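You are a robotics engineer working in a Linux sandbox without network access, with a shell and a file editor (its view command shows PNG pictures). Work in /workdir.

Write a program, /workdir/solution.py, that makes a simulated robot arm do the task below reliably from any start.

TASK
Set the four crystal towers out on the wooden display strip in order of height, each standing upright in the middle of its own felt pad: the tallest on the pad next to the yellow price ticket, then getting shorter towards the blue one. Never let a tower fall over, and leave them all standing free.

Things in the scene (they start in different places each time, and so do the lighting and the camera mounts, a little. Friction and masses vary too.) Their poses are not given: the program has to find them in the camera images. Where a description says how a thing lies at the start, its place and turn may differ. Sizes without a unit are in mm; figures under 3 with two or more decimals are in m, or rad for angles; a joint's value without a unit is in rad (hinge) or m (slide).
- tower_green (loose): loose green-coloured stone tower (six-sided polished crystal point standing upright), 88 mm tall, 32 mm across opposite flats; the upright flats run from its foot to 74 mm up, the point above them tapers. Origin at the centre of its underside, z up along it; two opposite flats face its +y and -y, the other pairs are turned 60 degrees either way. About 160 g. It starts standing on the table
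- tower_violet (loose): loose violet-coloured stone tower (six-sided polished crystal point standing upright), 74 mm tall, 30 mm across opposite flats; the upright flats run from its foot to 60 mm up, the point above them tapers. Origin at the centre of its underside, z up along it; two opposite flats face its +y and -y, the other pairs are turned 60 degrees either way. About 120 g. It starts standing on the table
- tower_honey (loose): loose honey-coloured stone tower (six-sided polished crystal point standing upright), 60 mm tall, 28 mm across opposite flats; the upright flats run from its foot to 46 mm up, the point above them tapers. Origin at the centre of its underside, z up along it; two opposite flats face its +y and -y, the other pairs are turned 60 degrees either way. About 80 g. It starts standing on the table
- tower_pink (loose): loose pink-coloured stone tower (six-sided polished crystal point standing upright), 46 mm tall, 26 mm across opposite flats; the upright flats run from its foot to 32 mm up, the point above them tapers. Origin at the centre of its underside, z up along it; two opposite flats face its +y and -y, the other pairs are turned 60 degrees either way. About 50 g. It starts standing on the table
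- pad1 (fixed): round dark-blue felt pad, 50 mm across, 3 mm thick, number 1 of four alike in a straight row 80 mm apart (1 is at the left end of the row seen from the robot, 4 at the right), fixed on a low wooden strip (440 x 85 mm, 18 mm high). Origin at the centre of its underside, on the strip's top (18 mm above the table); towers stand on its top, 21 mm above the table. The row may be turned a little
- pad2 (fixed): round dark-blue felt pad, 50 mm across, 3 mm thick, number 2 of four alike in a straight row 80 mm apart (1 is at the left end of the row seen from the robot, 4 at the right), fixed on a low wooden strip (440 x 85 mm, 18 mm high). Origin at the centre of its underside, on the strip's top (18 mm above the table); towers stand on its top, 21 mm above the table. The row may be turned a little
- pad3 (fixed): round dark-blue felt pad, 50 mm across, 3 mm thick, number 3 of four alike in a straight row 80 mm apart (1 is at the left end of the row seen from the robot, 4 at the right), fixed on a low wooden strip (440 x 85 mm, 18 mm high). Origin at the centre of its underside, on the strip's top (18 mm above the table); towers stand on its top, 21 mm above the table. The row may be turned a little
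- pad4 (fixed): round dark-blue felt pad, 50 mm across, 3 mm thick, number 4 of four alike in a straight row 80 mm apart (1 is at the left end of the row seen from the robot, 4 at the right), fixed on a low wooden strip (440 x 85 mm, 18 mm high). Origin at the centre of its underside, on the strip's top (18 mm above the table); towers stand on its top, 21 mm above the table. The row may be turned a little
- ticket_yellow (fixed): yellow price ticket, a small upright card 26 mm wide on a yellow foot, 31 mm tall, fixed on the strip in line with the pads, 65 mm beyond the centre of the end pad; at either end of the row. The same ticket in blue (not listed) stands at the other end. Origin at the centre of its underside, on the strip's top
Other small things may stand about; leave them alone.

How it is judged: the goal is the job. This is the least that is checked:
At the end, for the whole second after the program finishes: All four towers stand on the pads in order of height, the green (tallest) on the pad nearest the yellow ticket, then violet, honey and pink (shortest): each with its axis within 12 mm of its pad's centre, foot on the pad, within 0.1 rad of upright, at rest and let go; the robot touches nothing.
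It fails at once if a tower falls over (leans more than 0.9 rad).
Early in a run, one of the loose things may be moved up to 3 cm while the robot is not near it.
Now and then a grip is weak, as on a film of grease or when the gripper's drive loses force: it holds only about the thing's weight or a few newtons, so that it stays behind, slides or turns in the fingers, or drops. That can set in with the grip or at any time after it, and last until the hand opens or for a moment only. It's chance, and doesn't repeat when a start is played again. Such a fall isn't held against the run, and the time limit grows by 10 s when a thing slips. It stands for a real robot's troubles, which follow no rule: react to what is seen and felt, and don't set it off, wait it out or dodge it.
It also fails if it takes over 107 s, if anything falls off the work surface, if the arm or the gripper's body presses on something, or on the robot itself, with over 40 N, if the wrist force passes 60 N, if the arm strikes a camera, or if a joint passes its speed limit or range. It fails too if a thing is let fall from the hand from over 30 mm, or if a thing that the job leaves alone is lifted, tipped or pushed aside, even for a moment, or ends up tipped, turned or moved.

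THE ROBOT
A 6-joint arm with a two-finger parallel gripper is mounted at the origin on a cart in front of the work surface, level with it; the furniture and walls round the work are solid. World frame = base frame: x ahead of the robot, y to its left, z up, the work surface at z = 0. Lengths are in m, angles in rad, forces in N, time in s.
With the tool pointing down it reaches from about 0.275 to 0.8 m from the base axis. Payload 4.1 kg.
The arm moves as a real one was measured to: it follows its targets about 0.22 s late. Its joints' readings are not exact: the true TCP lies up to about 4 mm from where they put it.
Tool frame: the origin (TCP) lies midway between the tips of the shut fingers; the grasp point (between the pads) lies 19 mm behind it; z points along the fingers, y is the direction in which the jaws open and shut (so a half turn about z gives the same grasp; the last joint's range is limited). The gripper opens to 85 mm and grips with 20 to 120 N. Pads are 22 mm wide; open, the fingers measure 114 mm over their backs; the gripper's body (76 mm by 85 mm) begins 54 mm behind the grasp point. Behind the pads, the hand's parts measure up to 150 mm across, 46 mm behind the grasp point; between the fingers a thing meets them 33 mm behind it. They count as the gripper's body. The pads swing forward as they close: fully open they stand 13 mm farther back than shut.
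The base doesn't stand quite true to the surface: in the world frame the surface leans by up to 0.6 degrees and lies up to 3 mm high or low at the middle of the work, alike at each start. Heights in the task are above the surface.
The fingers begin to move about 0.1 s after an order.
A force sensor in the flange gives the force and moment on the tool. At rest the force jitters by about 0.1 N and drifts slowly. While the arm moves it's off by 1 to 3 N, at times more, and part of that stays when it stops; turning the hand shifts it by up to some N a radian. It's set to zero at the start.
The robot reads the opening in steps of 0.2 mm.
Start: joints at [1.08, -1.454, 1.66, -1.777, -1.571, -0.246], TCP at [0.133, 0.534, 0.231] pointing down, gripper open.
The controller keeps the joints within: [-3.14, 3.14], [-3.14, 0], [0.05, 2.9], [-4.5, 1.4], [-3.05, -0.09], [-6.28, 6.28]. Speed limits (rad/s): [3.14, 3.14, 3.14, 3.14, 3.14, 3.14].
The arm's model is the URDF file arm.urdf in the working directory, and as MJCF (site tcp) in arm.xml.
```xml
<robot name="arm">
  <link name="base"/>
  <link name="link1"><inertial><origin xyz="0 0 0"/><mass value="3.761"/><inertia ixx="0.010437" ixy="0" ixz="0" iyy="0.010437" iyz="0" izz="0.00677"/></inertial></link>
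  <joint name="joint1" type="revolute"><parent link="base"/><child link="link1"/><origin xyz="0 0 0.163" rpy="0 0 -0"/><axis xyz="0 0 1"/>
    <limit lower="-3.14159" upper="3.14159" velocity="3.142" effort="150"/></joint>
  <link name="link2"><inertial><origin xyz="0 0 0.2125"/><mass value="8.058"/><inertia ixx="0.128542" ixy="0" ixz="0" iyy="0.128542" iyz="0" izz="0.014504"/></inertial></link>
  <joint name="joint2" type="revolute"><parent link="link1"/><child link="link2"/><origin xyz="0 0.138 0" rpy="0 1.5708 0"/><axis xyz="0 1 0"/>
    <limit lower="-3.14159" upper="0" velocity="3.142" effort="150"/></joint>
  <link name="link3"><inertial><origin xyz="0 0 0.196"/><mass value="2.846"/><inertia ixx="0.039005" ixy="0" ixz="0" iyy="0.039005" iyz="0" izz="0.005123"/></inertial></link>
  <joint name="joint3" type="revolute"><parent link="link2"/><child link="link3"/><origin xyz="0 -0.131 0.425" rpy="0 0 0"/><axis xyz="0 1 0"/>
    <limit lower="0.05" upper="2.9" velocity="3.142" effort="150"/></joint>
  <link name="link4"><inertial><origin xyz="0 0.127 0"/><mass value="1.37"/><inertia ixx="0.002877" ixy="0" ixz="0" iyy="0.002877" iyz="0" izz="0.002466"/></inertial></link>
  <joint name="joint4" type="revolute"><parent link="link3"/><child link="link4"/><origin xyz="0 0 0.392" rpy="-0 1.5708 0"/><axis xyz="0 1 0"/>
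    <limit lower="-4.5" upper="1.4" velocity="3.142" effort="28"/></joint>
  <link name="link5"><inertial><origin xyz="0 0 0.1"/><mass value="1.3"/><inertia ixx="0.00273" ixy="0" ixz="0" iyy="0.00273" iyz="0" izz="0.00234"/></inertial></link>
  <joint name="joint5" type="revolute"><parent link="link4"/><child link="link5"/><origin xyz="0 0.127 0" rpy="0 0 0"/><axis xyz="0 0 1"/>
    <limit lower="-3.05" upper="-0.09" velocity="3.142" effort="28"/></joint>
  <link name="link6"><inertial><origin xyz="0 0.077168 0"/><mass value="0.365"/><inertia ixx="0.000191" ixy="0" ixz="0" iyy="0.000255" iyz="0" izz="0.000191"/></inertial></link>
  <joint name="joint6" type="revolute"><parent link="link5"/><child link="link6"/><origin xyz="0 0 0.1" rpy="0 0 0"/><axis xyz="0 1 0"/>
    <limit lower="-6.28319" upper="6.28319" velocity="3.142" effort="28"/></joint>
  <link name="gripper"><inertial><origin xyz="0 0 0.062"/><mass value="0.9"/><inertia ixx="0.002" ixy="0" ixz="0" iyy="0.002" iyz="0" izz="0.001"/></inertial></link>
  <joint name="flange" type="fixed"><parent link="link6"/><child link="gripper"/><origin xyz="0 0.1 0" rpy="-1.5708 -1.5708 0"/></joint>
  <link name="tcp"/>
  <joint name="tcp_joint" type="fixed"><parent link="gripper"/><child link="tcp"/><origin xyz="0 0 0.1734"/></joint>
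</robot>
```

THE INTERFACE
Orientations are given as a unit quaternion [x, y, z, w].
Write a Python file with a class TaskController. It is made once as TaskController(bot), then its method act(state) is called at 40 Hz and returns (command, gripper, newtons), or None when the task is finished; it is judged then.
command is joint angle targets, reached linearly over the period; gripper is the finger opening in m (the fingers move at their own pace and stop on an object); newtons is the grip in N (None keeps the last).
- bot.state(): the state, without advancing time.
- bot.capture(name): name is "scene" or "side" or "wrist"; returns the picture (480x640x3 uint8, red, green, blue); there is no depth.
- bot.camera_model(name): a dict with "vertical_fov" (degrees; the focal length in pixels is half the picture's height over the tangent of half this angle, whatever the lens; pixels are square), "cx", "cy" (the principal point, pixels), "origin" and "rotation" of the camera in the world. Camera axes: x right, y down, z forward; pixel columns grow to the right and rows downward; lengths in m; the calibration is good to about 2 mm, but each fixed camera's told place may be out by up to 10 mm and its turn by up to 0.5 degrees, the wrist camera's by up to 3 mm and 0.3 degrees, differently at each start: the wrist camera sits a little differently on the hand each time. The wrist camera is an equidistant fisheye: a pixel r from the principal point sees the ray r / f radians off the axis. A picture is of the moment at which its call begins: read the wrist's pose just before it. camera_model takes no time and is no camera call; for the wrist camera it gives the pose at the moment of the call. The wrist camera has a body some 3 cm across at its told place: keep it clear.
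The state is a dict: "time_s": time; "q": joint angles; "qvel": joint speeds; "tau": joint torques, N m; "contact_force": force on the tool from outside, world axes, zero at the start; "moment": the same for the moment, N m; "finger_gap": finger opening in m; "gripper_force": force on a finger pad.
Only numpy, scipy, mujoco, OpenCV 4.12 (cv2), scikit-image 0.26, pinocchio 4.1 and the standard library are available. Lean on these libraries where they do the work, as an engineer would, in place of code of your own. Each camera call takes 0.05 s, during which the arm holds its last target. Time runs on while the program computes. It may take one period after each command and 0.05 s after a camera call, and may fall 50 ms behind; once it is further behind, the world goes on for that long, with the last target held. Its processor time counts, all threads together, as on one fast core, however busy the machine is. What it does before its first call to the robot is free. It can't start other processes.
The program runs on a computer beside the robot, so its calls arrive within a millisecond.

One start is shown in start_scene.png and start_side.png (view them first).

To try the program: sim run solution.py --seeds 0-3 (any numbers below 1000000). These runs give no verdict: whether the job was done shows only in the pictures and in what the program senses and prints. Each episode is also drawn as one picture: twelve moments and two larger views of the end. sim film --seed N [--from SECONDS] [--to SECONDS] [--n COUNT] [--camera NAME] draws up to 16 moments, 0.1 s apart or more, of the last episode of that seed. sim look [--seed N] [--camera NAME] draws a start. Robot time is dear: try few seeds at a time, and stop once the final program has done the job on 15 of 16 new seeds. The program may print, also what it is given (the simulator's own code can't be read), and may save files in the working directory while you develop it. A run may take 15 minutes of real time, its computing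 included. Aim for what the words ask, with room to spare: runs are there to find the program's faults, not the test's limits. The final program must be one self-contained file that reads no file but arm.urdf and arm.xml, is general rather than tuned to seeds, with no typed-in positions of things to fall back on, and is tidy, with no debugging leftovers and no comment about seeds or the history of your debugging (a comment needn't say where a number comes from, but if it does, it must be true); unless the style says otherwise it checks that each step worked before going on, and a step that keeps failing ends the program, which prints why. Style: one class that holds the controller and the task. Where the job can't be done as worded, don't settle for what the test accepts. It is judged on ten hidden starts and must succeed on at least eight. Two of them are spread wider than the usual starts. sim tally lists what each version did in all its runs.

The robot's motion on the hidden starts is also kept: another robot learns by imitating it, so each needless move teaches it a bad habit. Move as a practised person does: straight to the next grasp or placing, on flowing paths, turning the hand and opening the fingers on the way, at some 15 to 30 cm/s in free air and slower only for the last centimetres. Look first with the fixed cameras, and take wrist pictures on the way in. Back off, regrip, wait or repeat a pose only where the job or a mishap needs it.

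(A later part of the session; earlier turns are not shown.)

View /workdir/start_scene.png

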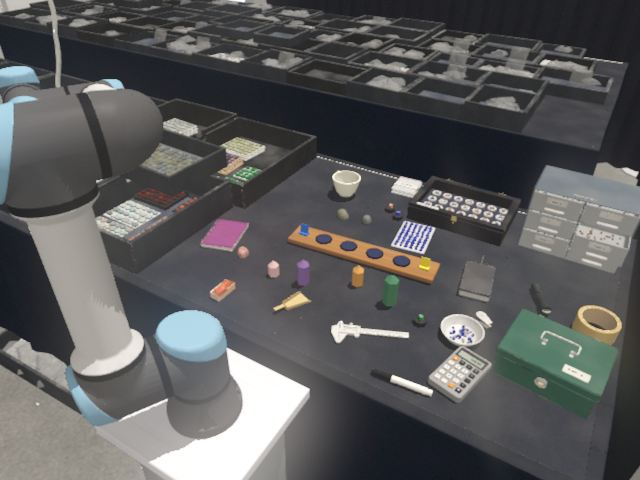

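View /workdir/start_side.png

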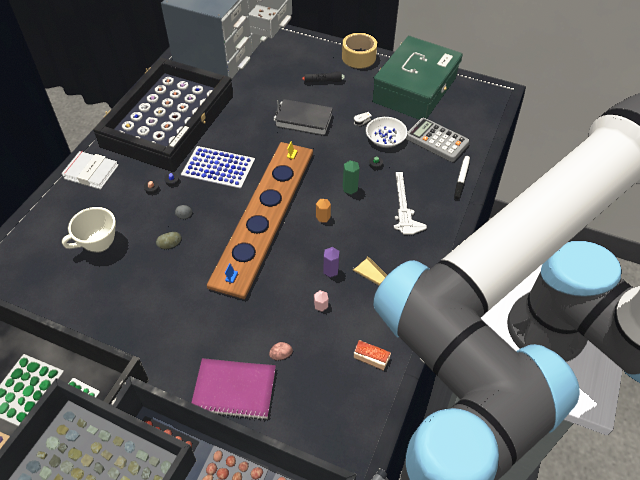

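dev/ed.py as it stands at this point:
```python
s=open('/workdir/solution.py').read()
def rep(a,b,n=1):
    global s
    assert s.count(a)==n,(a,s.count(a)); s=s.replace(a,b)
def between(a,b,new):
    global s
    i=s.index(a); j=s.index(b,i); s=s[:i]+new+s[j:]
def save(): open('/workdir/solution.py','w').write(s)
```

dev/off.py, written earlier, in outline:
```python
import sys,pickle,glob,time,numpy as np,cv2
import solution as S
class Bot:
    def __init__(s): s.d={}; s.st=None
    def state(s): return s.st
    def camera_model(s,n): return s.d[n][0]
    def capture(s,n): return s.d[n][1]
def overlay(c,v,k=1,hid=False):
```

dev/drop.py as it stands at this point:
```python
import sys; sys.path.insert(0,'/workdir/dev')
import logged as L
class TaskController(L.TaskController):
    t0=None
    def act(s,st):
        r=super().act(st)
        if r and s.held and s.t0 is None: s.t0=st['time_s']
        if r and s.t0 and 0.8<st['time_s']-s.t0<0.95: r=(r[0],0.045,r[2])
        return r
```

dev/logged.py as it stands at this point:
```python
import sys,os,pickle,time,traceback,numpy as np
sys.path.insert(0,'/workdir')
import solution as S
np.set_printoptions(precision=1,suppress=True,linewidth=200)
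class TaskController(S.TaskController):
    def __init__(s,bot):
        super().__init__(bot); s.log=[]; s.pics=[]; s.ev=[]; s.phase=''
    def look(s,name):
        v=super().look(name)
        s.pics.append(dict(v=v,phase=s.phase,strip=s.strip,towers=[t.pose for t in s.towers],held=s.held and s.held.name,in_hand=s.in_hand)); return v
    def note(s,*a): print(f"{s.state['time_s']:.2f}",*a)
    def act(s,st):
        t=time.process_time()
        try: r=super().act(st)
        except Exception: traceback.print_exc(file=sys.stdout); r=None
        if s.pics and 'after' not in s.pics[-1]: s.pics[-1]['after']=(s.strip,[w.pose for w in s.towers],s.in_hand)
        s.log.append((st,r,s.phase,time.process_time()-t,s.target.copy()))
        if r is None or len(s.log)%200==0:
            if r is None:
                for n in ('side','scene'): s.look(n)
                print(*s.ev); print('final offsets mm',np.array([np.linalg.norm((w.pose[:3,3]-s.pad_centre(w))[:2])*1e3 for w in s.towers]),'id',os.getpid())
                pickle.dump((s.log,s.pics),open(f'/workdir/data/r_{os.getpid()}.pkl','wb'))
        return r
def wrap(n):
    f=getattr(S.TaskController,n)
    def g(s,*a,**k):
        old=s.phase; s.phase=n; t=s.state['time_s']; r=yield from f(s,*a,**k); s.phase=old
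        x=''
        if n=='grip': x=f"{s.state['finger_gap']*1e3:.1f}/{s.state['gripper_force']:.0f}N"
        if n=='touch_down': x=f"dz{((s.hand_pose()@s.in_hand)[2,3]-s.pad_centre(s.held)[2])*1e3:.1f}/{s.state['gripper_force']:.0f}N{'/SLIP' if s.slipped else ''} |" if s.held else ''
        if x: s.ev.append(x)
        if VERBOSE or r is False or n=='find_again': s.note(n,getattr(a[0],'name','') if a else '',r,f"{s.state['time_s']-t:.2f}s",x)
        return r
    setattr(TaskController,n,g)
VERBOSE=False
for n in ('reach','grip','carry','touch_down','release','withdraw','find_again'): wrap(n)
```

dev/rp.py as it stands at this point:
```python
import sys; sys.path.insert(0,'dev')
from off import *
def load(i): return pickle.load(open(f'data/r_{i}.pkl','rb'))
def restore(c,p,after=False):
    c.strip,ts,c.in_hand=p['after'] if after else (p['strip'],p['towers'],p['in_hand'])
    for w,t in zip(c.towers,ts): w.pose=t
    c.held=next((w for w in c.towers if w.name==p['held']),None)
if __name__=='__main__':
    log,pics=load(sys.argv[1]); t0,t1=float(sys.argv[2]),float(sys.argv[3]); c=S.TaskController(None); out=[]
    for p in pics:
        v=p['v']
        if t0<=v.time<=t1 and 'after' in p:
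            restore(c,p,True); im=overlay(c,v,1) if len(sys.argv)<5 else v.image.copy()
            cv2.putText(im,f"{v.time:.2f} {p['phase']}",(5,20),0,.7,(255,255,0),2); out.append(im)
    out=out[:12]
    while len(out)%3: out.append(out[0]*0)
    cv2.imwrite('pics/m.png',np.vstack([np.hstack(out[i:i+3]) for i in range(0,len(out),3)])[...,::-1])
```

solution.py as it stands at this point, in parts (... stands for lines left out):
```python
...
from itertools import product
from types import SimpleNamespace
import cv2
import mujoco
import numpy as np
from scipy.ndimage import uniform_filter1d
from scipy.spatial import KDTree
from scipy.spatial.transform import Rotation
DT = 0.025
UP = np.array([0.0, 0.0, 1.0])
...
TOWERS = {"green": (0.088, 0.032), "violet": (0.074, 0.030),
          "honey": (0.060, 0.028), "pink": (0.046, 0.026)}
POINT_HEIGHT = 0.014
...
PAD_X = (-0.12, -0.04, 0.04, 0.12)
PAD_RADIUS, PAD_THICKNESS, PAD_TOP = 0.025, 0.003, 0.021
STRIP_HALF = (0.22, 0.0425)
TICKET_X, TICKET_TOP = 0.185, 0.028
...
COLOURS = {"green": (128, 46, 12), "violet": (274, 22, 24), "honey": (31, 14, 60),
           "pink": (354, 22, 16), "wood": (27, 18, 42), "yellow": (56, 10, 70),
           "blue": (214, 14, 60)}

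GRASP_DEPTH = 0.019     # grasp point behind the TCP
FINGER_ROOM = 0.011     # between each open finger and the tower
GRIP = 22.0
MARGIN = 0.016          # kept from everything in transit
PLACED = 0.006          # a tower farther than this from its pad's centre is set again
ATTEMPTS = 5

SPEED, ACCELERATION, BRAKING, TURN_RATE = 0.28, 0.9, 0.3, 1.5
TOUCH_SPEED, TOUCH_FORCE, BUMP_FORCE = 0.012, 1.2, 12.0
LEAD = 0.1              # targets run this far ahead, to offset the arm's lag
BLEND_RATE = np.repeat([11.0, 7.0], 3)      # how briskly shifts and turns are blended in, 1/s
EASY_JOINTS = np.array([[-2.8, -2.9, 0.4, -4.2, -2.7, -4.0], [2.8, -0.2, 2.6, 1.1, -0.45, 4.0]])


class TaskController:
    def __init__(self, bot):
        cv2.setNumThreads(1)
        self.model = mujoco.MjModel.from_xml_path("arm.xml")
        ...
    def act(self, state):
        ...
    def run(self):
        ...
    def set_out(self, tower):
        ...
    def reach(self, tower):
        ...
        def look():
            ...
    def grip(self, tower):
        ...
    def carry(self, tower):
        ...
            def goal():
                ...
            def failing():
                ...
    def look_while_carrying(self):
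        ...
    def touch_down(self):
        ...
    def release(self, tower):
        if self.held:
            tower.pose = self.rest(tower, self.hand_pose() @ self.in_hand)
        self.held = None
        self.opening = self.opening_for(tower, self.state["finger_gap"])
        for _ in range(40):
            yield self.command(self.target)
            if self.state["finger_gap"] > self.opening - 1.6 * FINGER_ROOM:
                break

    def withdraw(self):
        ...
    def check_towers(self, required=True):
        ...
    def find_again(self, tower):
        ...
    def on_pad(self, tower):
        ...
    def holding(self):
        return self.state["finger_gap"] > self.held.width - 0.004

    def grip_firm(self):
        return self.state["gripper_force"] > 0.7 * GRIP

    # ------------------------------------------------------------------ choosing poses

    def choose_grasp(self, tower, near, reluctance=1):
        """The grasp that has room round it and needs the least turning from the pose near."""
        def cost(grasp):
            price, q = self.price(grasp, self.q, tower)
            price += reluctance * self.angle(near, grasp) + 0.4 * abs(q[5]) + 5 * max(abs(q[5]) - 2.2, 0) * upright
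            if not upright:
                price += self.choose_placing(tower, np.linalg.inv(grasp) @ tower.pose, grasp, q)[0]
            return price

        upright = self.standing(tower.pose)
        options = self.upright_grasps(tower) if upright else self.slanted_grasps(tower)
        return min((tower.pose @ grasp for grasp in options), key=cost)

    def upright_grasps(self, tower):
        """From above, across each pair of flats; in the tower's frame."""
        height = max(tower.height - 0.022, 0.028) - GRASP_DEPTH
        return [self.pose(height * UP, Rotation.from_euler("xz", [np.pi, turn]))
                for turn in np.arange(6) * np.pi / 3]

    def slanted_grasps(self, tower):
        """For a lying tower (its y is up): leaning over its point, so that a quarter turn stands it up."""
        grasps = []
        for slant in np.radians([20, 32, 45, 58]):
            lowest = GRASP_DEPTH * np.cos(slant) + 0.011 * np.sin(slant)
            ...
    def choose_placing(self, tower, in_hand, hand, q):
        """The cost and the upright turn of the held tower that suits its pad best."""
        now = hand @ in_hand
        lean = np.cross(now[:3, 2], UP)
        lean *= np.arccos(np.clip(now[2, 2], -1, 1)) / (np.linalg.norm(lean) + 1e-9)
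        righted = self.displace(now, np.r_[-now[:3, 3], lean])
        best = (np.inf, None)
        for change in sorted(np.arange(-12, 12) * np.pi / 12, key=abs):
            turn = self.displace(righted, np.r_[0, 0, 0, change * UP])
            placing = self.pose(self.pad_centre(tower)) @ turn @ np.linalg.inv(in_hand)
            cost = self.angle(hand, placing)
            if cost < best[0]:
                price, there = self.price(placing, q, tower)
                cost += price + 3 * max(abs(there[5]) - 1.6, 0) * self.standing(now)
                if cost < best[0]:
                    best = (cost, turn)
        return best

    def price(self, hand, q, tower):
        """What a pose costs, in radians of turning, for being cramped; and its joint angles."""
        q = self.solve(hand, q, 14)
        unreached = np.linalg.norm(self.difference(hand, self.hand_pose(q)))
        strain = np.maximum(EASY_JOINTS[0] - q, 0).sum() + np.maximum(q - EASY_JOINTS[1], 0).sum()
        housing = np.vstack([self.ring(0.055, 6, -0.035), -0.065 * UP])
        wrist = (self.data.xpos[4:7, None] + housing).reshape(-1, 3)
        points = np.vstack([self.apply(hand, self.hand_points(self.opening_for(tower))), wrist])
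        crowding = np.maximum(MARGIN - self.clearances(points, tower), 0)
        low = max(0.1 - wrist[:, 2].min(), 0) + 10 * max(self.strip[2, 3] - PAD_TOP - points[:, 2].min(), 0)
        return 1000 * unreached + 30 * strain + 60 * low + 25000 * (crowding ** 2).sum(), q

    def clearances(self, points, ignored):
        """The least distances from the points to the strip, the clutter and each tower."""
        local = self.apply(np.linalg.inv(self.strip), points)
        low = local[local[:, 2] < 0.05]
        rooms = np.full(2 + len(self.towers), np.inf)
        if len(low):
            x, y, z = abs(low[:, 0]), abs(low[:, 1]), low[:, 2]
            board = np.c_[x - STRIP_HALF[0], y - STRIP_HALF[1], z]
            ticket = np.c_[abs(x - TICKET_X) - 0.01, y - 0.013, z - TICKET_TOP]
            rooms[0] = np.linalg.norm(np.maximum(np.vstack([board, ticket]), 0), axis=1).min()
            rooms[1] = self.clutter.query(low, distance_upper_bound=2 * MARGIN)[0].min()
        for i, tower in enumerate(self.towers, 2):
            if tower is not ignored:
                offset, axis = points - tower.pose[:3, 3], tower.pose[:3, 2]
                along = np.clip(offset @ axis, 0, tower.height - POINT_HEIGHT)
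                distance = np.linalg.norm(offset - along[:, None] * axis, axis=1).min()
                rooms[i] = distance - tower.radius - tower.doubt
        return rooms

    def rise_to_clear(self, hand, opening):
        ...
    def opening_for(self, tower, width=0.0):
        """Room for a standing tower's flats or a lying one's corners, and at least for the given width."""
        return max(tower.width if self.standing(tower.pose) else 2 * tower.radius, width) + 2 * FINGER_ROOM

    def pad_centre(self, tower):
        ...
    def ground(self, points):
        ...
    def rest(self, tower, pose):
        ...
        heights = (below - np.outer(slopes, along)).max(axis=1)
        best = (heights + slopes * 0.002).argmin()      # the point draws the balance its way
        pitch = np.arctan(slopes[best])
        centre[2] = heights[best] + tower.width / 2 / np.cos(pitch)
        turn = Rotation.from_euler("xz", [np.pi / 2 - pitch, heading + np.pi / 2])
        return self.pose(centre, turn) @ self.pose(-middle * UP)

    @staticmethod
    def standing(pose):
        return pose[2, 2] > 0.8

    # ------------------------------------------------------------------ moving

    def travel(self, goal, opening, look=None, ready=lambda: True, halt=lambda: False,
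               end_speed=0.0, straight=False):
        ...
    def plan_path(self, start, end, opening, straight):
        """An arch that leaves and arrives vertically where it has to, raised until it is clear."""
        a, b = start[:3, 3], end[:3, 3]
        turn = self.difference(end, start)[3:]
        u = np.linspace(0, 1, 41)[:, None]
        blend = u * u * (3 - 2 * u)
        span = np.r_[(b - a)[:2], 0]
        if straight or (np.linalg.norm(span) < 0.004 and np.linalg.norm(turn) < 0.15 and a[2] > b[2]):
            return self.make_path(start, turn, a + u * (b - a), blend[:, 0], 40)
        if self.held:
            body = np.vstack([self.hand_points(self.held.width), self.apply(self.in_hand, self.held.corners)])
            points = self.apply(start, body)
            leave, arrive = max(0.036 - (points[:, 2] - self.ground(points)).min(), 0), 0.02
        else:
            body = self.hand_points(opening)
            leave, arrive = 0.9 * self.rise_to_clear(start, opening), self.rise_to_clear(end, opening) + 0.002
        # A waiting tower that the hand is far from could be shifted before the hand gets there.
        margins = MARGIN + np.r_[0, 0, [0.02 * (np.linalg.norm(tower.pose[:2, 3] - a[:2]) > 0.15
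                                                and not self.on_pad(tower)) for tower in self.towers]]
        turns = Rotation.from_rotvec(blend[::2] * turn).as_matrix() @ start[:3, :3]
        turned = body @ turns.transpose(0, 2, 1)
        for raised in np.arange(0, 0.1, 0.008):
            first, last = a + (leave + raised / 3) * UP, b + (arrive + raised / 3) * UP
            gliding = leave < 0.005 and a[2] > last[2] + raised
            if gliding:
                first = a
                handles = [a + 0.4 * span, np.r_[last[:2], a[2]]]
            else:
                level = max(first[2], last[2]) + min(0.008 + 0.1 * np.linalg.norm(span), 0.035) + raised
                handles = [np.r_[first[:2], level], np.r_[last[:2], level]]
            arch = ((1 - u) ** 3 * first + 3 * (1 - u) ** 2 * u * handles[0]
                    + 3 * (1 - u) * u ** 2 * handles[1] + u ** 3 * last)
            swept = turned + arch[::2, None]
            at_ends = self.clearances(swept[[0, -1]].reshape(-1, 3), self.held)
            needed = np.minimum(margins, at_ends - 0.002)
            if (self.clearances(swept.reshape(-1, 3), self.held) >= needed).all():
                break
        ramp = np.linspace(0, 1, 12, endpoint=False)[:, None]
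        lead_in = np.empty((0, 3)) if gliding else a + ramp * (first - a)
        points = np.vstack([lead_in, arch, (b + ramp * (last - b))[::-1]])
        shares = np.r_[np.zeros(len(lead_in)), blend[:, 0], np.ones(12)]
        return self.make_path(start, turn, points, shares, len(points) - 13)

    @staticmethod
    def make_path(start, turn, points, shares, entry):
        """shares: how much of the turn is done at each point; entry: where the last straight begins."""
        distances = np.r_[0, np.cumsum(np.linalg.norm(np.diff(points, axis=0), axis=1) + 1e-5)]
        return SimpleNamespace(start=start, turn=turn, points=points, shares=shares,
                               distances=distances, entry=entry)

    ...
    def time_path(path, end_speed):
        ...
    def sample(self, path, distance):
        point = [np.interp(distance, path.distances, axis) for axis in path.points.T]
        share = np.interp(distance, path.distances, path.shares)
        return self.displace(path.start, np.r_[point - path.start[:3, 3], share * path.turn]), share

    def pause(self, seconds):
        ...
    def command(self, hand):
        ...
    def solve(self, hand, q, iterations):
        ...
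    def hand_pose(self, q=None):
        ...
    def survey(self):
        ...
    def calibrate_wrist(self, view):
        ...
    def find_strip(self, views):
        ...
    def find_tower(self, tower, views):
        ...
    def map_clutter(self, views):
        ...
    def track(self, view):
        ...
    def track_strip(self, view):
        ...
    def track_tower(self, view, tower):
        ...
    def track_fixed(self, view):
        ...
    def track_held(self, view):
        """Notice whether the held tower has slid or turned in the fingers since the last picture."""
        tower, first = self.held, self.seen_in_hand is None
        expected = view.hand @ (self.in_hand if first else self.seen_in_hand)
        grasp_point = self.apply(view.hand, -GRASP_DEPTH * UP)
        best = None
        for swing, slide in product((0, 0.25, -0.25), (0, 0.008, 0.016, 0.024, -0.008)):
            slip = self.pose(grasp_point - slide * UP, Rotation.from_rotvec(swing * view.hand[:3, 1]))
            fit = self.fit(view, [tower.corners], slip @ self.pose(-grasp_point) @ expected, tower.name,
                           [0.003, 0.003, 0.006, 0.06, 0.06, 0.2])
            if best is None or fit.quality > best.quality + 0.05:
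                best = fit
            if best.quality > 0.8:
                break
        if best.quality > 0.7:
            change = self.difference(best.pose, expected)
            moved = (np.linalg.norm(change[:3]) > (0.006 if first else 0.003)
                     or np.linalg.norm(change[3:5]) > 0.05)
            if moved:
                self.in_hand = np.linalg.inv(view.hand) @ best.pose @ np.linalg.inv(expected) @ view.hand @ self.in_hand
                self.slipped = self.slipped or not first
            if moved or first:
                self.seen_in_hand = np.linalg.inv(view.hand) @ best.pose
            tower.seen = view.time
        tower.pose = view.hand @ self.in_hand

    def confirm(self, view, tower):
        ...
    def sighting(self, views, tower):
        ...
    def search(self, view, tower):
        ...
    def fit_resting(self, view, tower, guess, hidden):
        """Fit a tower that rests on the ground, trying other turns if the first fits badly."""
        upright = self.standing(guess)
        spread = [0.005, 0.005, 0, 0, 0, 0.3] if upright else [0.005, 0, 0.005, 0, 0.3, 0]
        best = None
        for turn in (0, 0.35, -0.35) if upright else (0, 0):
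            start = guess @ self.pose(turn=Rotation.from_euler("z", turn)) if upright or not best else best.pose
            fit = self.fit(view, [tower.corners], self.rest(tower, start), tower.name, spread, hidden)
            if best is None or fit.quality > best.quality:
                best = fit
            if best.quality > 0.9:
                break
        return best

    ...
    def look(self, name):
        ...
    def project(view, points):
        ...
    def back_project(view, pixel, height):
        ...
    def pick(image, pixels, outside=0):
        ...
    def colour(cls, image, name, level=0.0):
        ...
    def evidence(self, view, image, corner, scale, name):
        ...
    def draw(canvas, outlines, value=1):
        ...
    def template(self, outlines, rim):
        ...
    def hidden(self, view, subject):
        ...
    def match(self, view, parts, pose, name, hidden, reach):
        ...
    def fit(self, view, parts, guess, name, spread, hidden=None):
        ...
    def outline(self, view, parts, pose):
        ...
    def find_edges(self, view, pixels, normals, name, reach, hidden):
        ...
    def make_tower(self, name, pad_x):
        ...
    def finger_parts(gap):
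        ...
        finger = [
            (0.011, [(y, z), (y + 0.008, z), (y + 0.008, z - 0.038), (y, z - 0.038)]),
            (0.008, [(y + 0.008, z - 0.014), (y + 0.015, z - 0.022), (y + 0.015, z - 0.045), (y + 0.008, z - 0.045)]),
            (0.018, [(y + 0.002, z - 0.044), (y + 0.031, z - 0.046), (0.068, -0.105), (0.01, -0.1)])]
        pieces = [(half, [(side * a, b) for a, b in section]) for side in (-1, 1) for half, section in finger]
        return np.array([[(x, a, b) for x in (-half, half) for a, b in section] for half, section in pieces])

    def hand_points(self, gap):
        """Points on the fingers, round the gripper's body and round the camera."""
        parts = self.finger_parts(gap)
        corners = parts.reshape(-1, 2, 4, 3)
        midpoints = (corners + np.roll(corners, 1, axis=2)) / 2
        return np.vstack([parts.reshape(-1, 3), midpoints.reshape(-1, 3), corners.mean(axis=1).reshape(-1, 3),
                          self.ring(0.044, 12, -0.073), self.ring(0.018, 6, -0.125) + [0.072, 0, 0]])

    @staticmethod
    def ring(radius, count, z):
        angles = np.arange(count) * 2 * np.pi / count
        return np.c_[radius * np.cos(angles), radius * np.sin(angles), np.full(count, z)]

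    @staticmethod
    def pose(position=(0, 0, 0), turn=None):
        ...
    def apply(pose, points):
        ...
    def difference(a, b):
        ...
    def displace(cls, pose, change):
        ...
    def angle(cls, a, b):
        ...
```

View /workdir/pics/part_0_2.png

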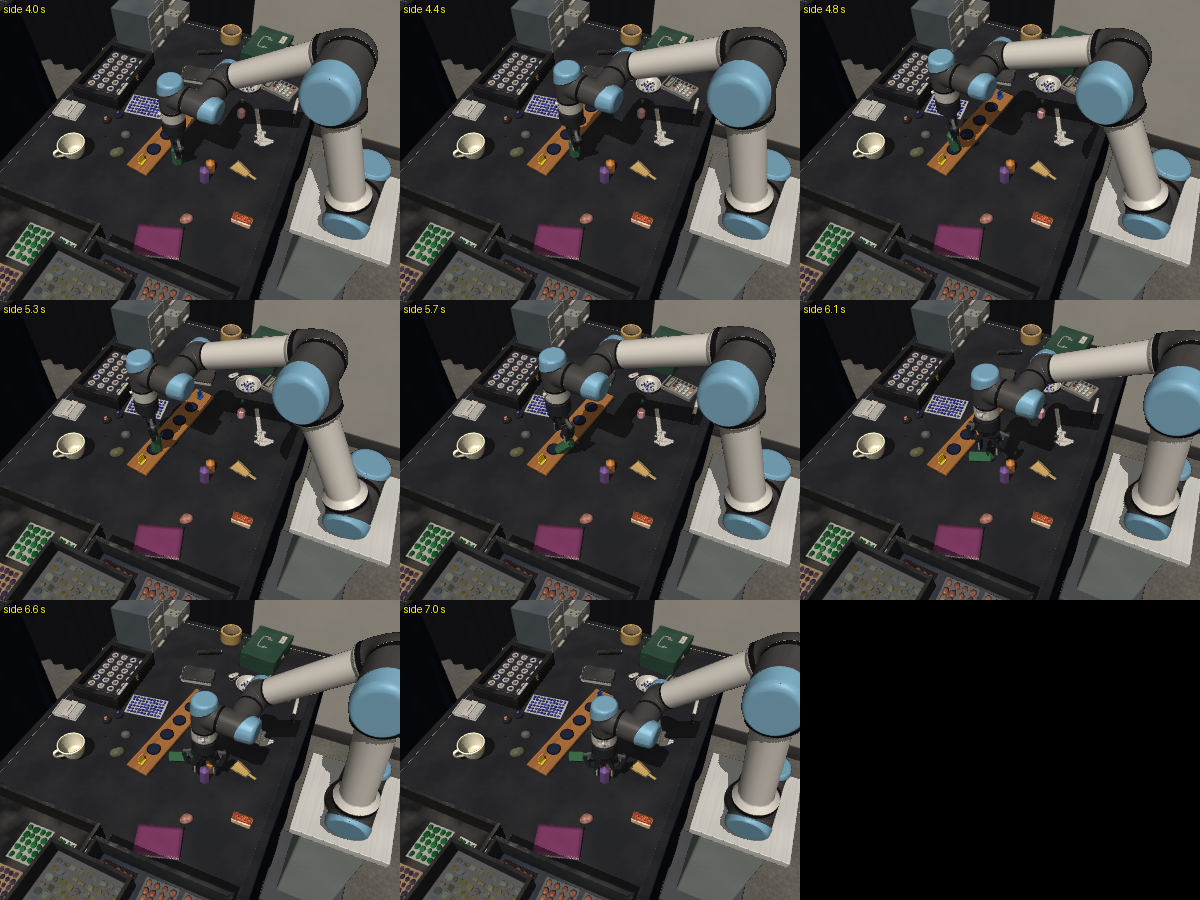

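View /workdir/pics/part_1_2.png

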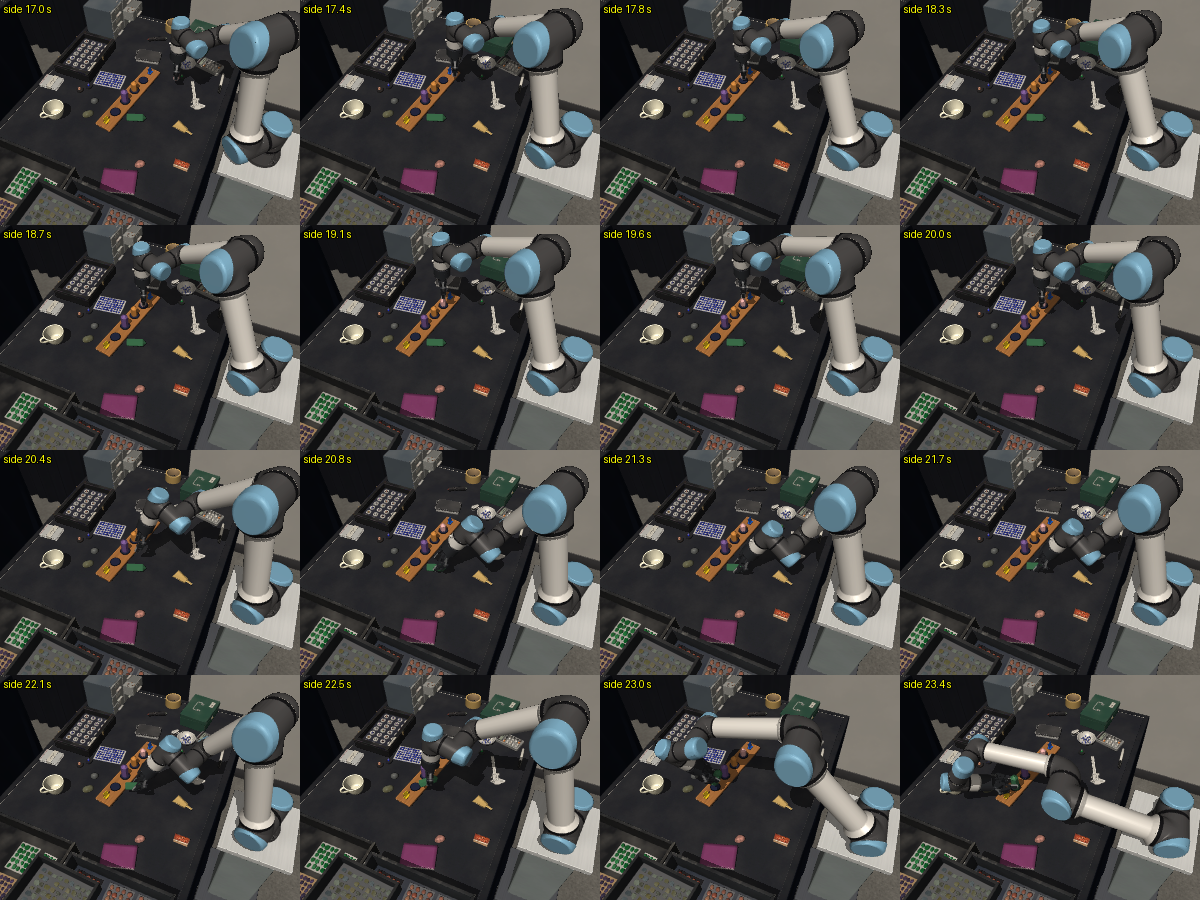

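```bash
cd /workdir; python3 - <<'E'
import sys; sys.path.insert(0,'dev')
from ed import *
between('    def hand_points','    @staticmethod\n    def ring','''    def hand_points(self, gap):
        """Points all over the fingers, then round the gripper's body and the camera."""
        a, b, c = np.mgrid[0:1:3j, 0:1:4j, 0:1:4j].reshape(3, -1, 1)
        section = np.hstack([(1 - b) * (1 - c), b * (1 - c), b * c, (1 - b) * c])
        fingers = np.hstack([(1 - a) * section, a * section]) @ self.finger_parts(gap)
        body = [self.ring(0.043, 14, z) for z in (-0.073, -0.1, -0.13, -0.16)]
        camera = [self.ring(0.02, 6, z) + [0.072, -0.004, 0] for z in (-0.122, -0.142, -0.165)]
        return np.vstack([*fingers, *body, *camera])

''')
between('        points = np.vstack([self.apply(hand, self.hand_points(self.opening_for','    def clearances','''        body = self.hand_points(self.opening_for(tower))
        points = self.apply(hand, body)
        table = self.strip[2, 3] - PAD_TOP
        rooms = np.r_[self.clearances(np.vstack([points, wrist]), tower),
                      (points[body[:, 2] < -0.04, 2].min() - table) / 1.5, (wrist[:, 2].min() - table) / 6,
                      (points[:, 2].min() - table) * 8]
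        crowding = (MARGIN / np.clip(rooms, 0.0005, MARGIN) - 1).sum()
        return 1000 * unreached + 30 * strain + 1.3 * crowding, q

''')
between('        best = None\n        for swing, slide','        if best.quality > 0.7:','''        spread = [0.003, 0.003, 0.006, 0.06, 0.06, 0.2]
        best = self.fit(view, [tower.corners], expected, tower.name, spread)
        if best.quality < 0.8:
            matches = []
            for swing, slide in product((0, 0.25, -0.25, 0.5, -0.5), (0, 0.011, 0.022)):
                slip = self.pose(grasp_point - slide * UP, Rotation.from_rotvec(swing * view.hand[:3, 1]))
                matches.append(self.match(view, [tower.corners], slip @ self.pose(-grasp_point) @ expected,
                                          tower.name, None, 0.008))
            for _, guess in sorted(matches, key=lambda match: -match[0])[:6]:
                fit = self.fit(view, [tower.corners], guess, tower.name, spread)
                if fit.quality > best.quality + 0.03:
                    best = fit
''')
save()
s=open('/workdir/dev/logged.py').read()
a=s.index("        if r is None or len(s.log)%200==0:"); b=s.index("        return r\ndef wrap")
s=s[:a]+'''        if r is None:
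            for n in ('side','scene'): s.look(n)
            print(*s.ev); print('final offsets mm',np.array([np.linalg.norm((w.pose[:3,3]-s.pad_centre(w))[:2])*1e3 for w in s.towers]))
        pickle.dump((s.log[-1:],s.pics[s.np:]),s.f); s.np=len(s.pics); s.f.flush()
'''+s[b:]
s=s.replace("s.phase=''\n","s.phase=''; s.np=0; s.f=open(f'/workdir/data/r_{os.getpid()}.pkl','wb'); print('id',os.getpid())\n",1)
s=s.replace("if s.pics and 'after' not in s.pics[-1]: s.pics[-1]['after']=","for p in s.pics[s.np:]: p['after']=")
open('/workdir/dev/logged.py','w').write(s)
s=open('/workdir/dev/rp.py').read()
s=s.replace("def load(i): return pickle.load(open(f'data/r_{i}.pkl','rb'))","""def load(i):
    f=open(f'data/r_{i}.pkl','rb'); L=[];P=[]
    while True:
        try: a,b=pickle.load(f)
        except Exception: return L,P
        L+=a;P+=b""")
open('/workdir/dev/rp.py','w').write(s)
E
cat > dev/lying.py <<'E'
import sys; sys.path.insert(0,'dev')
from off import *
from scipy.spatial.transform import Rotation as Ro
np.set_printoptions(precision=2,suppress=True,linewidth=200)
rng=np.random.default_rng(0); costs=[]
for fn in sorted(glob.glob('data/p0_*')):
  d=pickle.load(open(fn,'rb')); b=Bot(); b.d=d; b.st=d['st']; c=S.TaskController(b); c.state=b.st; c.survey(); P0=[w.pose for w in c.towers]
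  for rep in range(3):
    k=rng.integers(4)
    for i,w in enumerate(c.towers): w.pose=c.pose(c.pad_centre(w)) if i<k else P0[i]; w.doubt=0
    w=c.towers[k]
    while True:
        u=rng.uniform(.1,1); p=P0[k][:3,3]*(1-u)+u*c.pad_centre(w)+np.r_[rng.normal(0,.025,2),0]; h=rng.uniform(-np.pi,np.pi)
        w.pose=c.rest(w,c.pose(p,Ro.from_euler('xz',[np.pi/2,h+np.pi/2]))@c.pose(-w.height/2*S.UP))
        if c.clearances(c.apply(w.pose,np.outer(np.linspace(0,w.height,8),S.UP)),w)[1:].min()>.017: break
    c.target=c.pose([p[0],p[1],.12],Ro.from_euler('xz',[np.pi,.4])); c.q=c.solve(c.target,b.st['q'],30)
    t=time.process_time(); g=c.choose_grasp(w,c.target); t=time.process_time()-t
    p1,q=c.price(g,c.q,w); ih=np.linalg.inv(g)@w.pose; cost,turn=c.choose_placing(w,ih,g,q); pl=c.pose(c.pad_centre(w))@turn@np.linalg.inv(ih); p2,q2=c.price(pl,q,w)
    print(f"{w.name:6s} r {np.hypot(*p[:2]):.2f} z {w.pose[2,3]:.3f} head {np.degrees((h-np.arctan2(p[1],p[0])+np.pi)%(2*np.pi)-np.pi):5.0f} pitch {w.pose[2,2]:5.2f} slant {np.degrees(np.arccos(-g[2,2])):3.0f} cam {'up' if g[2,0]>0 else 'dn'} price {p1:5.1f} | slant {np.degrees(np.arccos(-pl[2,2])):3.0f} lean {np.degrees(np.arctan2(-pl[1,2],-pl[0,2])):5.0f} price {p2:5.1f}",q,q2,f'{t:.2f}s')
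E
python3 dev/lying.py
```

```text
pink   r 0.54 z 0.013 head   130 pitch  0.00 slant  58 cam up price  10.4 | slant  32 lean   -67 price   1.1 [-0.21 -0.84  2.28 -3.75 -2.34  0.65] [-0.5  -0.93  1.45 -1.64 -1.23  0.6 ] 0.19s
honey  r 0.65 z 0.035 head    14 pitch  0.00 slant  32 cam dn price  42.0 | slant  58 lean  -134 price   0.0 [-0.1  -0.73  1.08 -1.39 -1.77 -0.32] [-0.6  -1.02  2.19 -3.   -0.58 -1.26] 0.10s
honey  r 0.61 z 0.035 head  -161 pitch  0.00 slant  32 cam up price   1.7 | slant  58 lean   -18 price   0.0 [-0.5  -1.17  2.19 -3.03 -1.22 -0.63] [-0.24 -0.4   0.54 -0.7  -1.51  0.04] 0.10s
pink   r 0.58 z 0.013 head    13 pitch  0.00 slant  45 cam dn price  80.6 | slant  45 lean   180 price   1.1 [-0.09 -0.72  1.17 -1.26 -1.81 -0.25] [-0.16 -1.03  2.26 -3.58 -1.46 -0.11] 0.19s
green  r 0.57 z 0.016 head    63 pitch  0.00 slant  32 cam dn price  40.3 | slant  58 lean  -119 price   0.0 [-0.04 -1.    1.7  -2.   -2.07 -1.05] [-0.8  -0.92  1.62 -1.83 -0.63 -2.1 ] 0.05s
violet r 0.60 z 0.038 head  -178 pitch -0.15 slant  41 cam up price   4.7 | slant  58 lean    29 price   0.0 [-0.39 -1.1   2.32 -3.46 -1.33 -0.29] [-0.14 -0.43  0.6  -0.83 -2.11 -0.38] 0.09s
pink   r 0.61 z 0.013 head   -51 pitch  0.00 slant  45 cam dn price   0.0 | slant  45 lean    82 price   1.0 [-0.68 -0.77  1.28 -1.36 -1.22  0.38] [ 0.37 -0.71  1.15 -1.55 -2.23  2.24] 0.20s
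pink   r 0.63 z 0.013 head   -75 pitch  0.00 slant  45 cam up price   0.0 | slant  45 lean    86 price   1.0 [-0.78 -0.86  1.47 -1.61 -1.   -2.45] [ 0.38 -0.74  1.21 -1.64 -2.26 -0.98] 0.20s
pink   r 0.57 z 0.013 head     4 pitch  0.00 slant  45 cam dn price   0.0 | slant  45 lean   162 price   1.0 [-0.54 -0.74  1.19 -1.26 -1.73 -0.16] [ 0.28 -0.95  2.02 -3.33 -1.97  0.44] 0.20s
pink   r 0.61 z 0.013 head   -51 pitch  0.00 slant  32 cam dn price  81.8 | slant  58 lean   161 price   2.5 [-0.06 -0.87  1.41 -1.61 -1.29  0.47] [ 0.37 -0.79  1.94 -3.61 -2.16  0.43] 0.20s
pink   r 0.49 z 0.013 head    59 pitch  0.00 slant  45 cam dn price   0.0 | slant  45 lean   167 price   1.0 [ 0.09 -1.03  1.8  -1.84 -2.2  -0.82] [ 0.29 -0.92  1.97 -3.33 -1.93  0.39] 0.21s
green  r 0.53 z 0.016 head  -133 pitch  0.00 slant  32 cam up price   0.3 | slant  58 lean    38 price   0.0 [-0.7  -1.26  2.3  -2.74 -1.03 -1.32] [ 0.01 -0.55  0.81 -0.93 -2.12 -0.39] 0.06s
honey  r 0.66 z 0.035 head     7 pitch  0.00 slant  32 cam dn price   1.7 | slant  58 lean  -135 price   0.0 [-0.27 -0.69  1.   -1.34 -1.71 -0.23] [-0.72 -1.    2.06 -2.74 -0.56 -1.45] 0.15s
honey  r 0.59 z 0.014 head   116 pitch  0.00 slant  32 cam up price  80.6 | slant  58 lean   -56 price   0.0 [-0.14 -1.07  2.04 -2.81 -2.06  1.03] [-0.51 -0.53  0.81 -0.89 -1.17  0.27] 0.09s
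green  r 0.52 z 0.016 head   149 pitch  0.00 slant  20 cam up price   1.9 | slant  70 lean   -25 price   0.5 [-0.1  -1.26  2.29 -2.93 -1.68  0.32] [-0.19 -0.3   0.41 -0.46 -1.34  0.08] 0.05s
pink   r 0.55 z 0.013 head  -143 pitch  0.00 slant  32 cam up price   0.0 | slant  58 lean    10 price   1.8 [-0.96 -1.22  2.3  -2.91 -1.07 -1.07] [-0.22 -0.46  0.67 -0.81 -1.9  -0.22] 0.18s
pink   r 0.51 z 0.013 head   176 pitch  0.00 slant  45 cam up price   0.4 | slant  45 lean   -11 price   1.0 [-0.77 -1.03  2.59 -3.88 -1.34 -0.23] [-0.32 -0.62  0.91 -1.08 -1.67 -0.1 ] 0.19s
honey  r 0.58 z 0.014 head   -71 pitch  0.00 slant  20 cam dn price  86.7 | slant  70 lean   -41 price   0.3 [-0.11 -1.08  1.78 -2.03 -1.31  0.84] [-0.38 -0.4   0.64 -0.61 -1.25  3.26] 0.14s
green  r 0.66 z 0.037 head  -101 pitch  0.00 slant  32 cam up price   1.4 | slant  58 lean   102 price   0.0 [-0.27 -1.01  1.68 -2.11 -1.03 -1.83] [ 0.3  -0.87  1.64 -2.2  -2.58 -1.41] 0.08s
violet r 0.52 z 0.015 head   -77 pitch  0.00 slant  32 cam dn price   0.4 | slant  58 lean   -16 price   0.0 [-0.46 -1.15  1.92 -1.95 -1.15  0.79] [-0.21 -0.42  0.57 -0.7  -1.51  3.18] 0.15s
violet r 0.59 z 0.019 head   -52 pitch  0.48 slant  16 cam dn price  41.2 | slant  45 lean   178 price   0.0 [-0.21 -1.08  1.68 -1.94 -1.41  0.59] [-0.26 -1.08  2.29 -3.55 -1.42 -0.16] 0.12s
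violet r 0.52 z 0.015 head  -127 pitch  0.00 slant  32 cam up price   0.0 | slant  58 lean    52 price   0.0 [-0.57 -1.28  2.3  -2.64 -1.01 -1.47] [ 0.1  -0.63  1.01 -1.12 -2.24 -0.51] 0.06s
pink   r 0.63 z 0.034 head   -46 pitch  0.00 slant  45 cam dn price  42.4 | slant  45 lean   165 price   1.1 [-0.08 -0.71  1.09 -1.22 -1.26  0.33] [ 0.23 -0.99  2.13 -3.43 -1.92  0.37] 0.21s
violet r 0.60 z 0.033 head  -150 pitch  0.00 slant  32 cam up price  43.9 | slant  58 lean    28 price   0.0 [-0.45 -1.18  2.18 -2.92 -1.13 -0.87] [ 0.   -0.48  0.68 -0.82 -1.98 -0.28] 0.07s
violet r 0.52 z 0.015 head  -141 pitch  0.00 slant  20 cam dn price   9.7 | slant  70 lean   -59 price   0.2 [-0.32 -1.31  2.29 -2.7  -1.26  2.05] [-0.44 -0.42  0.66 -0.66 -1.01  3.37] 0.14s
honey  r 0.64 z 0.032 head   -19 pitch  0.12 slant  51 cam dn price   6.2 | slant  32 lean  -175 price   0.1 [-0.36 -0.5   0.72 -0.9  -1.5   0.05] [-0.46 -1.12  2.08 -3.03 -1.3  -0.47] 0.12s
violet r 0.65 z 0.036 head   -81 pitch  0.00 slant  45 cam dn price   1.8 | slant  45 lean  -173 price   0.0 [-0.48 -0.87  1.44 -1.63 -0.95  0.79] [-0.35 -1.04  2.18 -3.43 -1.24 -0.35] 0.15s
violet r 0.59 z 0.033 head   -65 pitch  0.07 slant  41 cam dn price   1.7 | slant  45 lean  -161 price   0.0 [-0.27 -0.93  1.5  -1.56 -1.13  0.58] [-0.22 -1.11  2.31 -3.48 -1.19 -0.41] 0.14s
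honey  r 0.56 z 0.014 head    58 pitch  0.00 slant  20 cam dn price  80.6 | slant  70 lean  -104 price   0.7 [-0.03 -1.08  1.79 -2.12 -1.88 -1.08] [-0.6  -0.93  1.78 -1.65 -0.49 -2.4 ] 0.08s
pink   r 0.62 z 0.034 head   154 pitch  0.00 slant  32 cam up price   2.6 | slant  58 lean    13 price   0.7 [-0.27 -1.11  2.12 -3.12 -1.73  0.25] [-0.16 -0.34  0.44 -0.69 -1.89 -0.21] 0.18s
honey  r 0.45 z 0.014 head  -170 pitch  0.00 slant  32 cam up price   2.2 | slant  58 lean     2 price   0.0 [-0.66 -1.36  2.67 -3.34 -1.22 -0.62] [-0.1  -0.53  0.79 -0.83 -1.69 -0.07] 0.08s
honey  r 0.51 z 0.014 head    38 pitch  0.00 slant  20 cam dn price  87.0 | slant  70 lean   -17 price   0.5 [-0.31 -1.14  1.87 -2.05 -1.82 -0.77] [-0.2  -0.39  0.61 -0.58 -1.48 -3.11] 0.13s
pink   r 0.62 z 0.034 head   -50 pitch  0.00 slant  45 cam dn price  42.4 | slant  45 lean   155 price   1.0 [-0.2  -0.76  1.2  -1.29 -1.22  0.37] [ 0.17 -1.03  2.2  -3.43 -1.99  0.46] 0.20s
honey  r 0.55 z 0.014 head   -42 pitch  0.00 slant  20 cam dn price   2.9 | slant  70 lean    67 price   0.7 [-0.24 -1.07  1.73 -1.91 -1.43  0.39] [ 0.24 -0.48  0.82 -0.89 -2.43  2.71] 0.10s
pink   r 0.56 z 0.013 head   144 pitch  0.00 slant  45 cam up price   0.4 | slant  45 lean    -0 price   1.0 [ 0.03 -1.    2.32 -3.59 -1.96  0.42] [ 0.04 -0.4   0.47 -0.86 -1.54  0.03] 0.20s
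pink   r 0.46 z 0.013 head   137 pitch  0.00 slant  45 cam up price   0.3 | slant  45 lean    -2 price   1.0 [-0.1  -1.07  2.55 -3.69 -2.06  0.56] [ 0.03 -0.41  0.48 -0.87 -1.52  0.05] 0.21s
honey  r 0.60 z 0.014 head   -75 pitch  0.00 slant  20 cam dn price  80.7 | slant  70 lean   -51 price   0.4 [-0.19 -1.04  1.72 -2.04 -1.29  0.93] [-0.35 -0.39  0.63 -0.64 -1.08  3.34] 0.15s
honey  r 0.57 z 0.014 head   103 pitch  0.00 slant  32 cam up price   0.6 | slant  58 lean   -39 price   0.0 [ 0.15 -1.09  2.   -2.62 -2.11  1.31] [-0.29 -0.46  0.65 -0.79 -1.24  0.22] 0.08s
pink   r 0.62 z 0.031 head   116 pitch  0.00 slant  45 cam up price   5.4 | slant  45 lean   -87 price   1.0 [-0.08 -0.97  1.96 -2.93 -2.28  1.03] [-0.53 -0.89  1.47 -1.64 -0.94  0.81] 0.19s
violet r 0.54 z 0.015 head    54 pitch  0.00 slant  20 cam dn price   4.7 | slant  70 lean   -94 price   0.2 [-0.07 -1.1   1.82 -2.11 -1.87 -1.02] [-0.49 -0.9   1.68 -1.5  -0.54 -2.48] 0.06s
violet r 0.59 z 0.015 head   -54 pitch  0.00 slant  45 cam dn price  40.3 | slant  45 lean  -168 price   0.1 [-0.55 -0.83  1.38 -1.42 -1.2   0.4 ] [-0.22 -1.09  2.28 -3.5  -1.27 -0.32] 0.15s
pink   r 0.64 z 0.031 head   -18 pitch  0.00 slant  45 cam dn price  40.3 | slant  45 lean  -178 price   1.1 [-0.41 -0.58  0.84 -1.05 -1.52  0.06] [-0.49 -1.04  2.24 -3.48 -1.21 -0.39] 0.20s
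green  r 0.52 z 0.016 head   100 pitch  0.00 slant  32 cam dn price   0.0 | slant  58 lean   -72 price   0.0 [ 0.13 -1.16  2.12 -2.64 -2.12 -1.78] [-0.24 -0.76  1.26 -1.37 -0.77 -2.43] 0.04s
pink   r 0.48 z 0.013 head   -62 pitch  0.00 slant  45 cam dn price   0.0 | slant  45 lean   175 price   1.0 [-0.29 -1.05  1.78 -1.6  -1.18  0.43] [-0.42 -1.02  2.22 -3.52 -1.33 -0.24] 0.20s
honey  r 0.56 z 0.014 head  -172 pitch  0.00 slant  32 cam up price   0.0 | slant  58 lean   -30 price   0.2 [-0.5  -1.18  2.35 -3.25 -1.31 -0.43] [-0.28 -0.33  0.39 -0.64 -1.37  0.13] 0.11s
violet r 0.62 z 0.019 head    75 pitch  0.48 slant  16 cam dn price  41.2 | slant  45 lean   163 price   0.0 [-0.13 -1.04  1.68 -2.16 -1.85 -1.4 ] [-0.08 -1.    2.1  -3.44 -1.72  0.15] 0.16s
violet r 0.69 z 0.030 head   171 pitch  0.12 slant  25 cam up price  42.0 | slant  58 lean    53 price   0.0 [-0.18 -1.03  1.87 -2.85 -1.55 -0.04] [ 0.11 -0.48  0.7  -0.96 -2.23 -0.51] 0.09s
pink   r 0.71 z 0.034 head   133 pitch  0.00 slant  45 cam up price   2.1 | slant  45 lean    74 price   1.0 [ 0.28 -0.87  1.82 -3.12 -2.11  0.65] [ 0.32 -0.55  0.82 -1.33 -2.2  -0.81] 0.21s
```

```bash
cd /workdir; python3 - <<'E'
import sys; sys.path.insert(0,'dev')
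from ed import *
rep("[[-2.8, -2.9, 0.4, -4.2, -2.7, -4.0], [2.8, -0.2, 2.6,","[[-2.8, -2.9, 0.7, -4.2, -2.7, -4.0], [2.8, -0.2, 2.6,")
between('    def choose_grasp','    def upright_grasps','''    def choose_grasp(self, tower, near, reluctance=1):
        """The grasp that has room round it and needs the least turning from the pose near."""
        upright = self.standing(tower.pose)
        options = []
        for grasp in self.upright_grasps(tower) if upright else self.slanted_grasps(tower):
            grasp = tower.pose @ grasp
            cost, q = self.price(grasp, self.q, tower)
            cost += reluctance * self.angle(near, grasp) + 0.4 * abs(q[5])
            if upright:
                cost += 5 * max(abs(q[5]) - 2.2, 0)
            else:
                cost += self.choose_placing(tower, np.linalg.inv(grasp) @ tower.pose, grasp, q)[0]
            options.append((cost, grasp))
        cost, grasp = min(options, key=lambda option: option[0])
        if cost > IMPOSSIBLE and not upright:
            raise RuntimeError(f"the {tower.name} tower lies where the hand has no room to stand it up")
        return grasp

''')
rep("ATTEMPTS = 5\n","IMPOSSIBLE = 35.0       # a pose priced higher than this is in collision or out of reach\nATTEMPTS = 5\n")
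rep('''        lean = np.cross(now[:3, 2], UP)
        lean *= np.arccos(np.clip(now[2, 2], -1, 1)) / (np.linalg.norm(lean) + 1e-9)
        righted = self.displace(now, np.r_[-now[:3, 3], lean])
''','''        righted = self.displace(now, np.r_[-now[:3, 3], self.swing(now[:3, 2], UP)])
''')
between('        table = self.strip[2, 3] - PAD_TOP\n        rooms','    def clearances','''        table = self.strip[2, 3] - PAD_TOP
        rooms = self.clearances(np.vstack([points, wrist]), tower)
        rooms[1] = max(rooms[1], 0.002)     # the clutter map errs on the large side
        # Each room is scaled to MARGIN: the fingertips may come close to the table, the wrist may not.
        rooms = np.r_[rooms, (points[:, 2].min() - table) * 8, (wrist[:, 2].min() - table) / 6,
                      (points[body[:, 2] < -0.04, 2].min() - table) / 1.5,
                      self.distance(points, *self.data.xpos[3:5]) - 0.06]
        crowding = (MARGIN / np.clip(rooms, 0.0005, MARGIN) - 1).sum()
        return 1000 * unreached + 30 * strain + 1.3 * crowding, q

''')
between('                offset, axis = points - tower','        return rooms','''                shoulder = self.apply(tower.pose, (tower.height - POINT_HEIGHT) * UP)
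                rooms[i] = self.distance(points, tower.pose[:3, 3], shoulder) - tower.radius - tower.doubt
''')
rep('''        return max(tower.width if self.standing(tower.pose) else 2 * tower.radius, width) + 2 * FINGER_ROOM
''','''        if self.standing(tower.pose):
            return max(tower.width, width) + 2 * FINGER_ROOM
        return max(2 * tower.radius, width) + 1.3 * FINGER_ROOM
''')
rep('''            if self.state["finger_gap"] > self.opening - 1.6 * FINGER_ROOM:''','''            if self.state["finger_gap"] > min(gripped + 0.004, self.opening - 0.002):''')
rep('''        self.opening = self.opening_for(tower, self.state["finger_gap"])
''','''        gripped = max(self.state["finger_gap"], tower.width)
        self.opening = min(self.opening_for(tower, gripped), 0.085)
''')
rep('''        turn = self.difference(end, start)[3:]
''','''        angles = self.attitude(start)
        turn = self.attitude(end) - angles
        turn[2] = (turn[2] + np.pi) % (2 * np.pi) - np.pi
        if abs(self.q[5] - turn[2]) > 4.3:      # the other way round keeps the last joint in range
            turn[2] -= np.sign(turn[2]) * 2 * np.pi
''')
rep("self.make_path(start, turn,","self.make_path(angles, turn,",2)
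rep('''        turns = Rotation.from_rotvec(blend[::2] * turn).as_matrix() @ start[:3, :3]
        turned = body @ turns.transpose(0, 2, 1)
''','''        turned = body @ self.orientation(angles + blend[::2] * turn).as_matrix().transpose(0, 2, 1)
''')
rep("def make_path(start, turn","def make_path(angles, turn")
rep("SimpleNamespace(start=start, turn","SimpleNamespace(angles=angles, turn")
rep("return self.displace(path.start, np.r_[point - path.start[:3, 3], share * path.turn]), share","return self.pose(point, self.orientation(path.angles + share * path.turn)), share")
s_=open('solution.py').read()
rep('''    @staticmethod
    def difference(''','''    @staticmethod
    def distance(points, a, b):
        """The least distance from the points to the segment from a to b."""
        along = np.clip((points - a) @ (b - a) / np.sum((b - a) ** 2), 0, 1)
        offsets = points - a - np.outer(along, b - a)
        return np.sqrt(np.einsum("ij,ij->i", offsets, offsets).min())

    @staticmethod
    def swing(a, b):
        """The rotation vector that takes one unit vector straight to another."""
        axis = np.cross(a, b)
        sine = np.linalg.norm(axis) + 1e-12
        return axis * np.arctan2(sine, a @ b) / sine

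    @classmethod
    def attitude(cls, hand):
        """The hand's slant about x and y, and its heading. Blending these adds no slant on the way."""
        slant = cls.swing(-UP, hand[:3, 2])
        x_axis = Rotation.from_rotvec(-slant).apply(hand[:3, 0])
        return np.r_[slant[:2], np.arctan2(x_axis[1], x_axis[0])]

    @staticmethod
    def orientation(angles):
        """The hand's rotation for an attitude."""
        return (Rotation.from_rotvec(angles * [1, 1, 0]) * Rotation.from_rotvec(angles * UP)
                * Rotation.from_rotvec([np.pi, 0, 0]))

    @staticmethod
    def difference(''')
save()
E
cat > dev/drop.py <<'E'
import sys,numpy as np; sys.path.insert(0,'/workdir/dev')
import logged as L
class TaskController(L.TaskController):
    t0=None; k=None
    def act(s,st):
        if s.k is None and s.strip is not None:
            g=np.random.default_rng(int(abs(s.strip[0,3])*1e6)); s.k=g.integers(4); s.dt=g.uniform(.6,1.1); print('drop',s.towers[s.k].name,round(s.dt,2))
        if s.t0 is None and s.held is not None and s.held is s.towers[s.k]: s.t0=st['time_s']
        u=-1 if s.t0 is None else st['time_s']-s.t0-s.dt
        if .2<u<.5: st=dict(st,finger_gap=.015,gripper_force=0.)
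        r=super().act(st)
        if r and 0<u<.5: r=(r[0],0.045,r[2])
        if r is None or st['time_s']>s.t0+14 if s.t0 else False:
            if r is not None and s.held is None and s.on_pad(s.towers[s.k]) and s.towers[s.k].seen>st['time_s']-.1 and s.phase=='reach':
                s.note('recovered',(s.towers[s.k].pose[:3,3]-s.pad_centre(s.towers[s.k]))*1e3); return None
        return r
E
sim run dev/drop.py --seeds 8-11
```

```text
seed 8: ran (28.27 s, 0.39 s of it while the program computed)
  peaks (forces smoothed over 0.04 s; joint_speed as a share of its limit): {'wrist_N': 11.07, 'joint_speed': 0.9}
  printed:
    id 1871
    drop violet 0.89
    9.56 carry violet False 1.27s 
    The violet tower slipped out of the fingers; looking for it.
    11.66 find_again violet None 1.55s 
    All four towers stand on their pads.
    31.5/26N dz1.1/26N | 29.6/26N 33.2/22N dz1.8/22N | 27.7/24N dz-2.4/25N | 25.6/25N dz1.2/25N |
    final offsets mm [1.  0.2 2.1 0.8]
seed 9: ran (26.02 s, 0.24 s of it while the program computed)
  peaks (forces smoothed over 0.04 s; joint_speed as a share of its limit): {'wrist_N': 10.8, 'joint_speed': 0.29}
  printed:
    id 1872
    drop green 0.86
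    5.04 carry green False 1.30s 
    The green tower slipped out of the fingers; looking for it.
    5.54 find_again green None 0.00s 
    All four towers stand on their pads.
    31.5/26N 31.7/23N dz0.2/24N | 29.6/24N dz1.1/24N | 27.5/24N dz0.8/25N | 25.6/24N dz0.2/25N |
    final offsets mm [1.4 1.7 2.2 0.8]
seed 10: ran (21.47 s, 0.24 s of it while the program computed)
  peaks (forces smoothed over 0.04 s; joint_speed as a share of its limit): {'wrist_N': 10.13, 'joint_speed': 0.23}
  printed:
    id 1876
    drop green 1.1
    5.09 carry green False 1.48s 
    The green tower slipped out of the fingers; looking for it.
    5.64 find_again green None 0.00s 
    20.12 recovered [ 0.8 -0.3  0. ]
seed 11: ran (24.05 s, 0.45 s of it while the program computed)
  peaks (forces smoothed over 0.04 s; joint_speed as a share of its limit): {'wrist_N': 11.58, 'joint_speed': 0.87}
  printed:
    id 1875
    drop green 0.82
    5.43 carry green False 1.22s 
    The green tower slipped out of the fingers; looking for it.
    8.03 find_again green None 2.07s 
    22.70 recovered [-0.5  0.2  0. ]
seed 8 drawn, picture: /workdir/pics/film_31_8.png
seed 9 drawn, picture: /workdir/pics/film_31_9.png
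seed 10 drawn, picture: /workdir/pics/film_31_10.png
seed 11 drawn, picture: /workdir/pics/film_31_11.png
4 run
```

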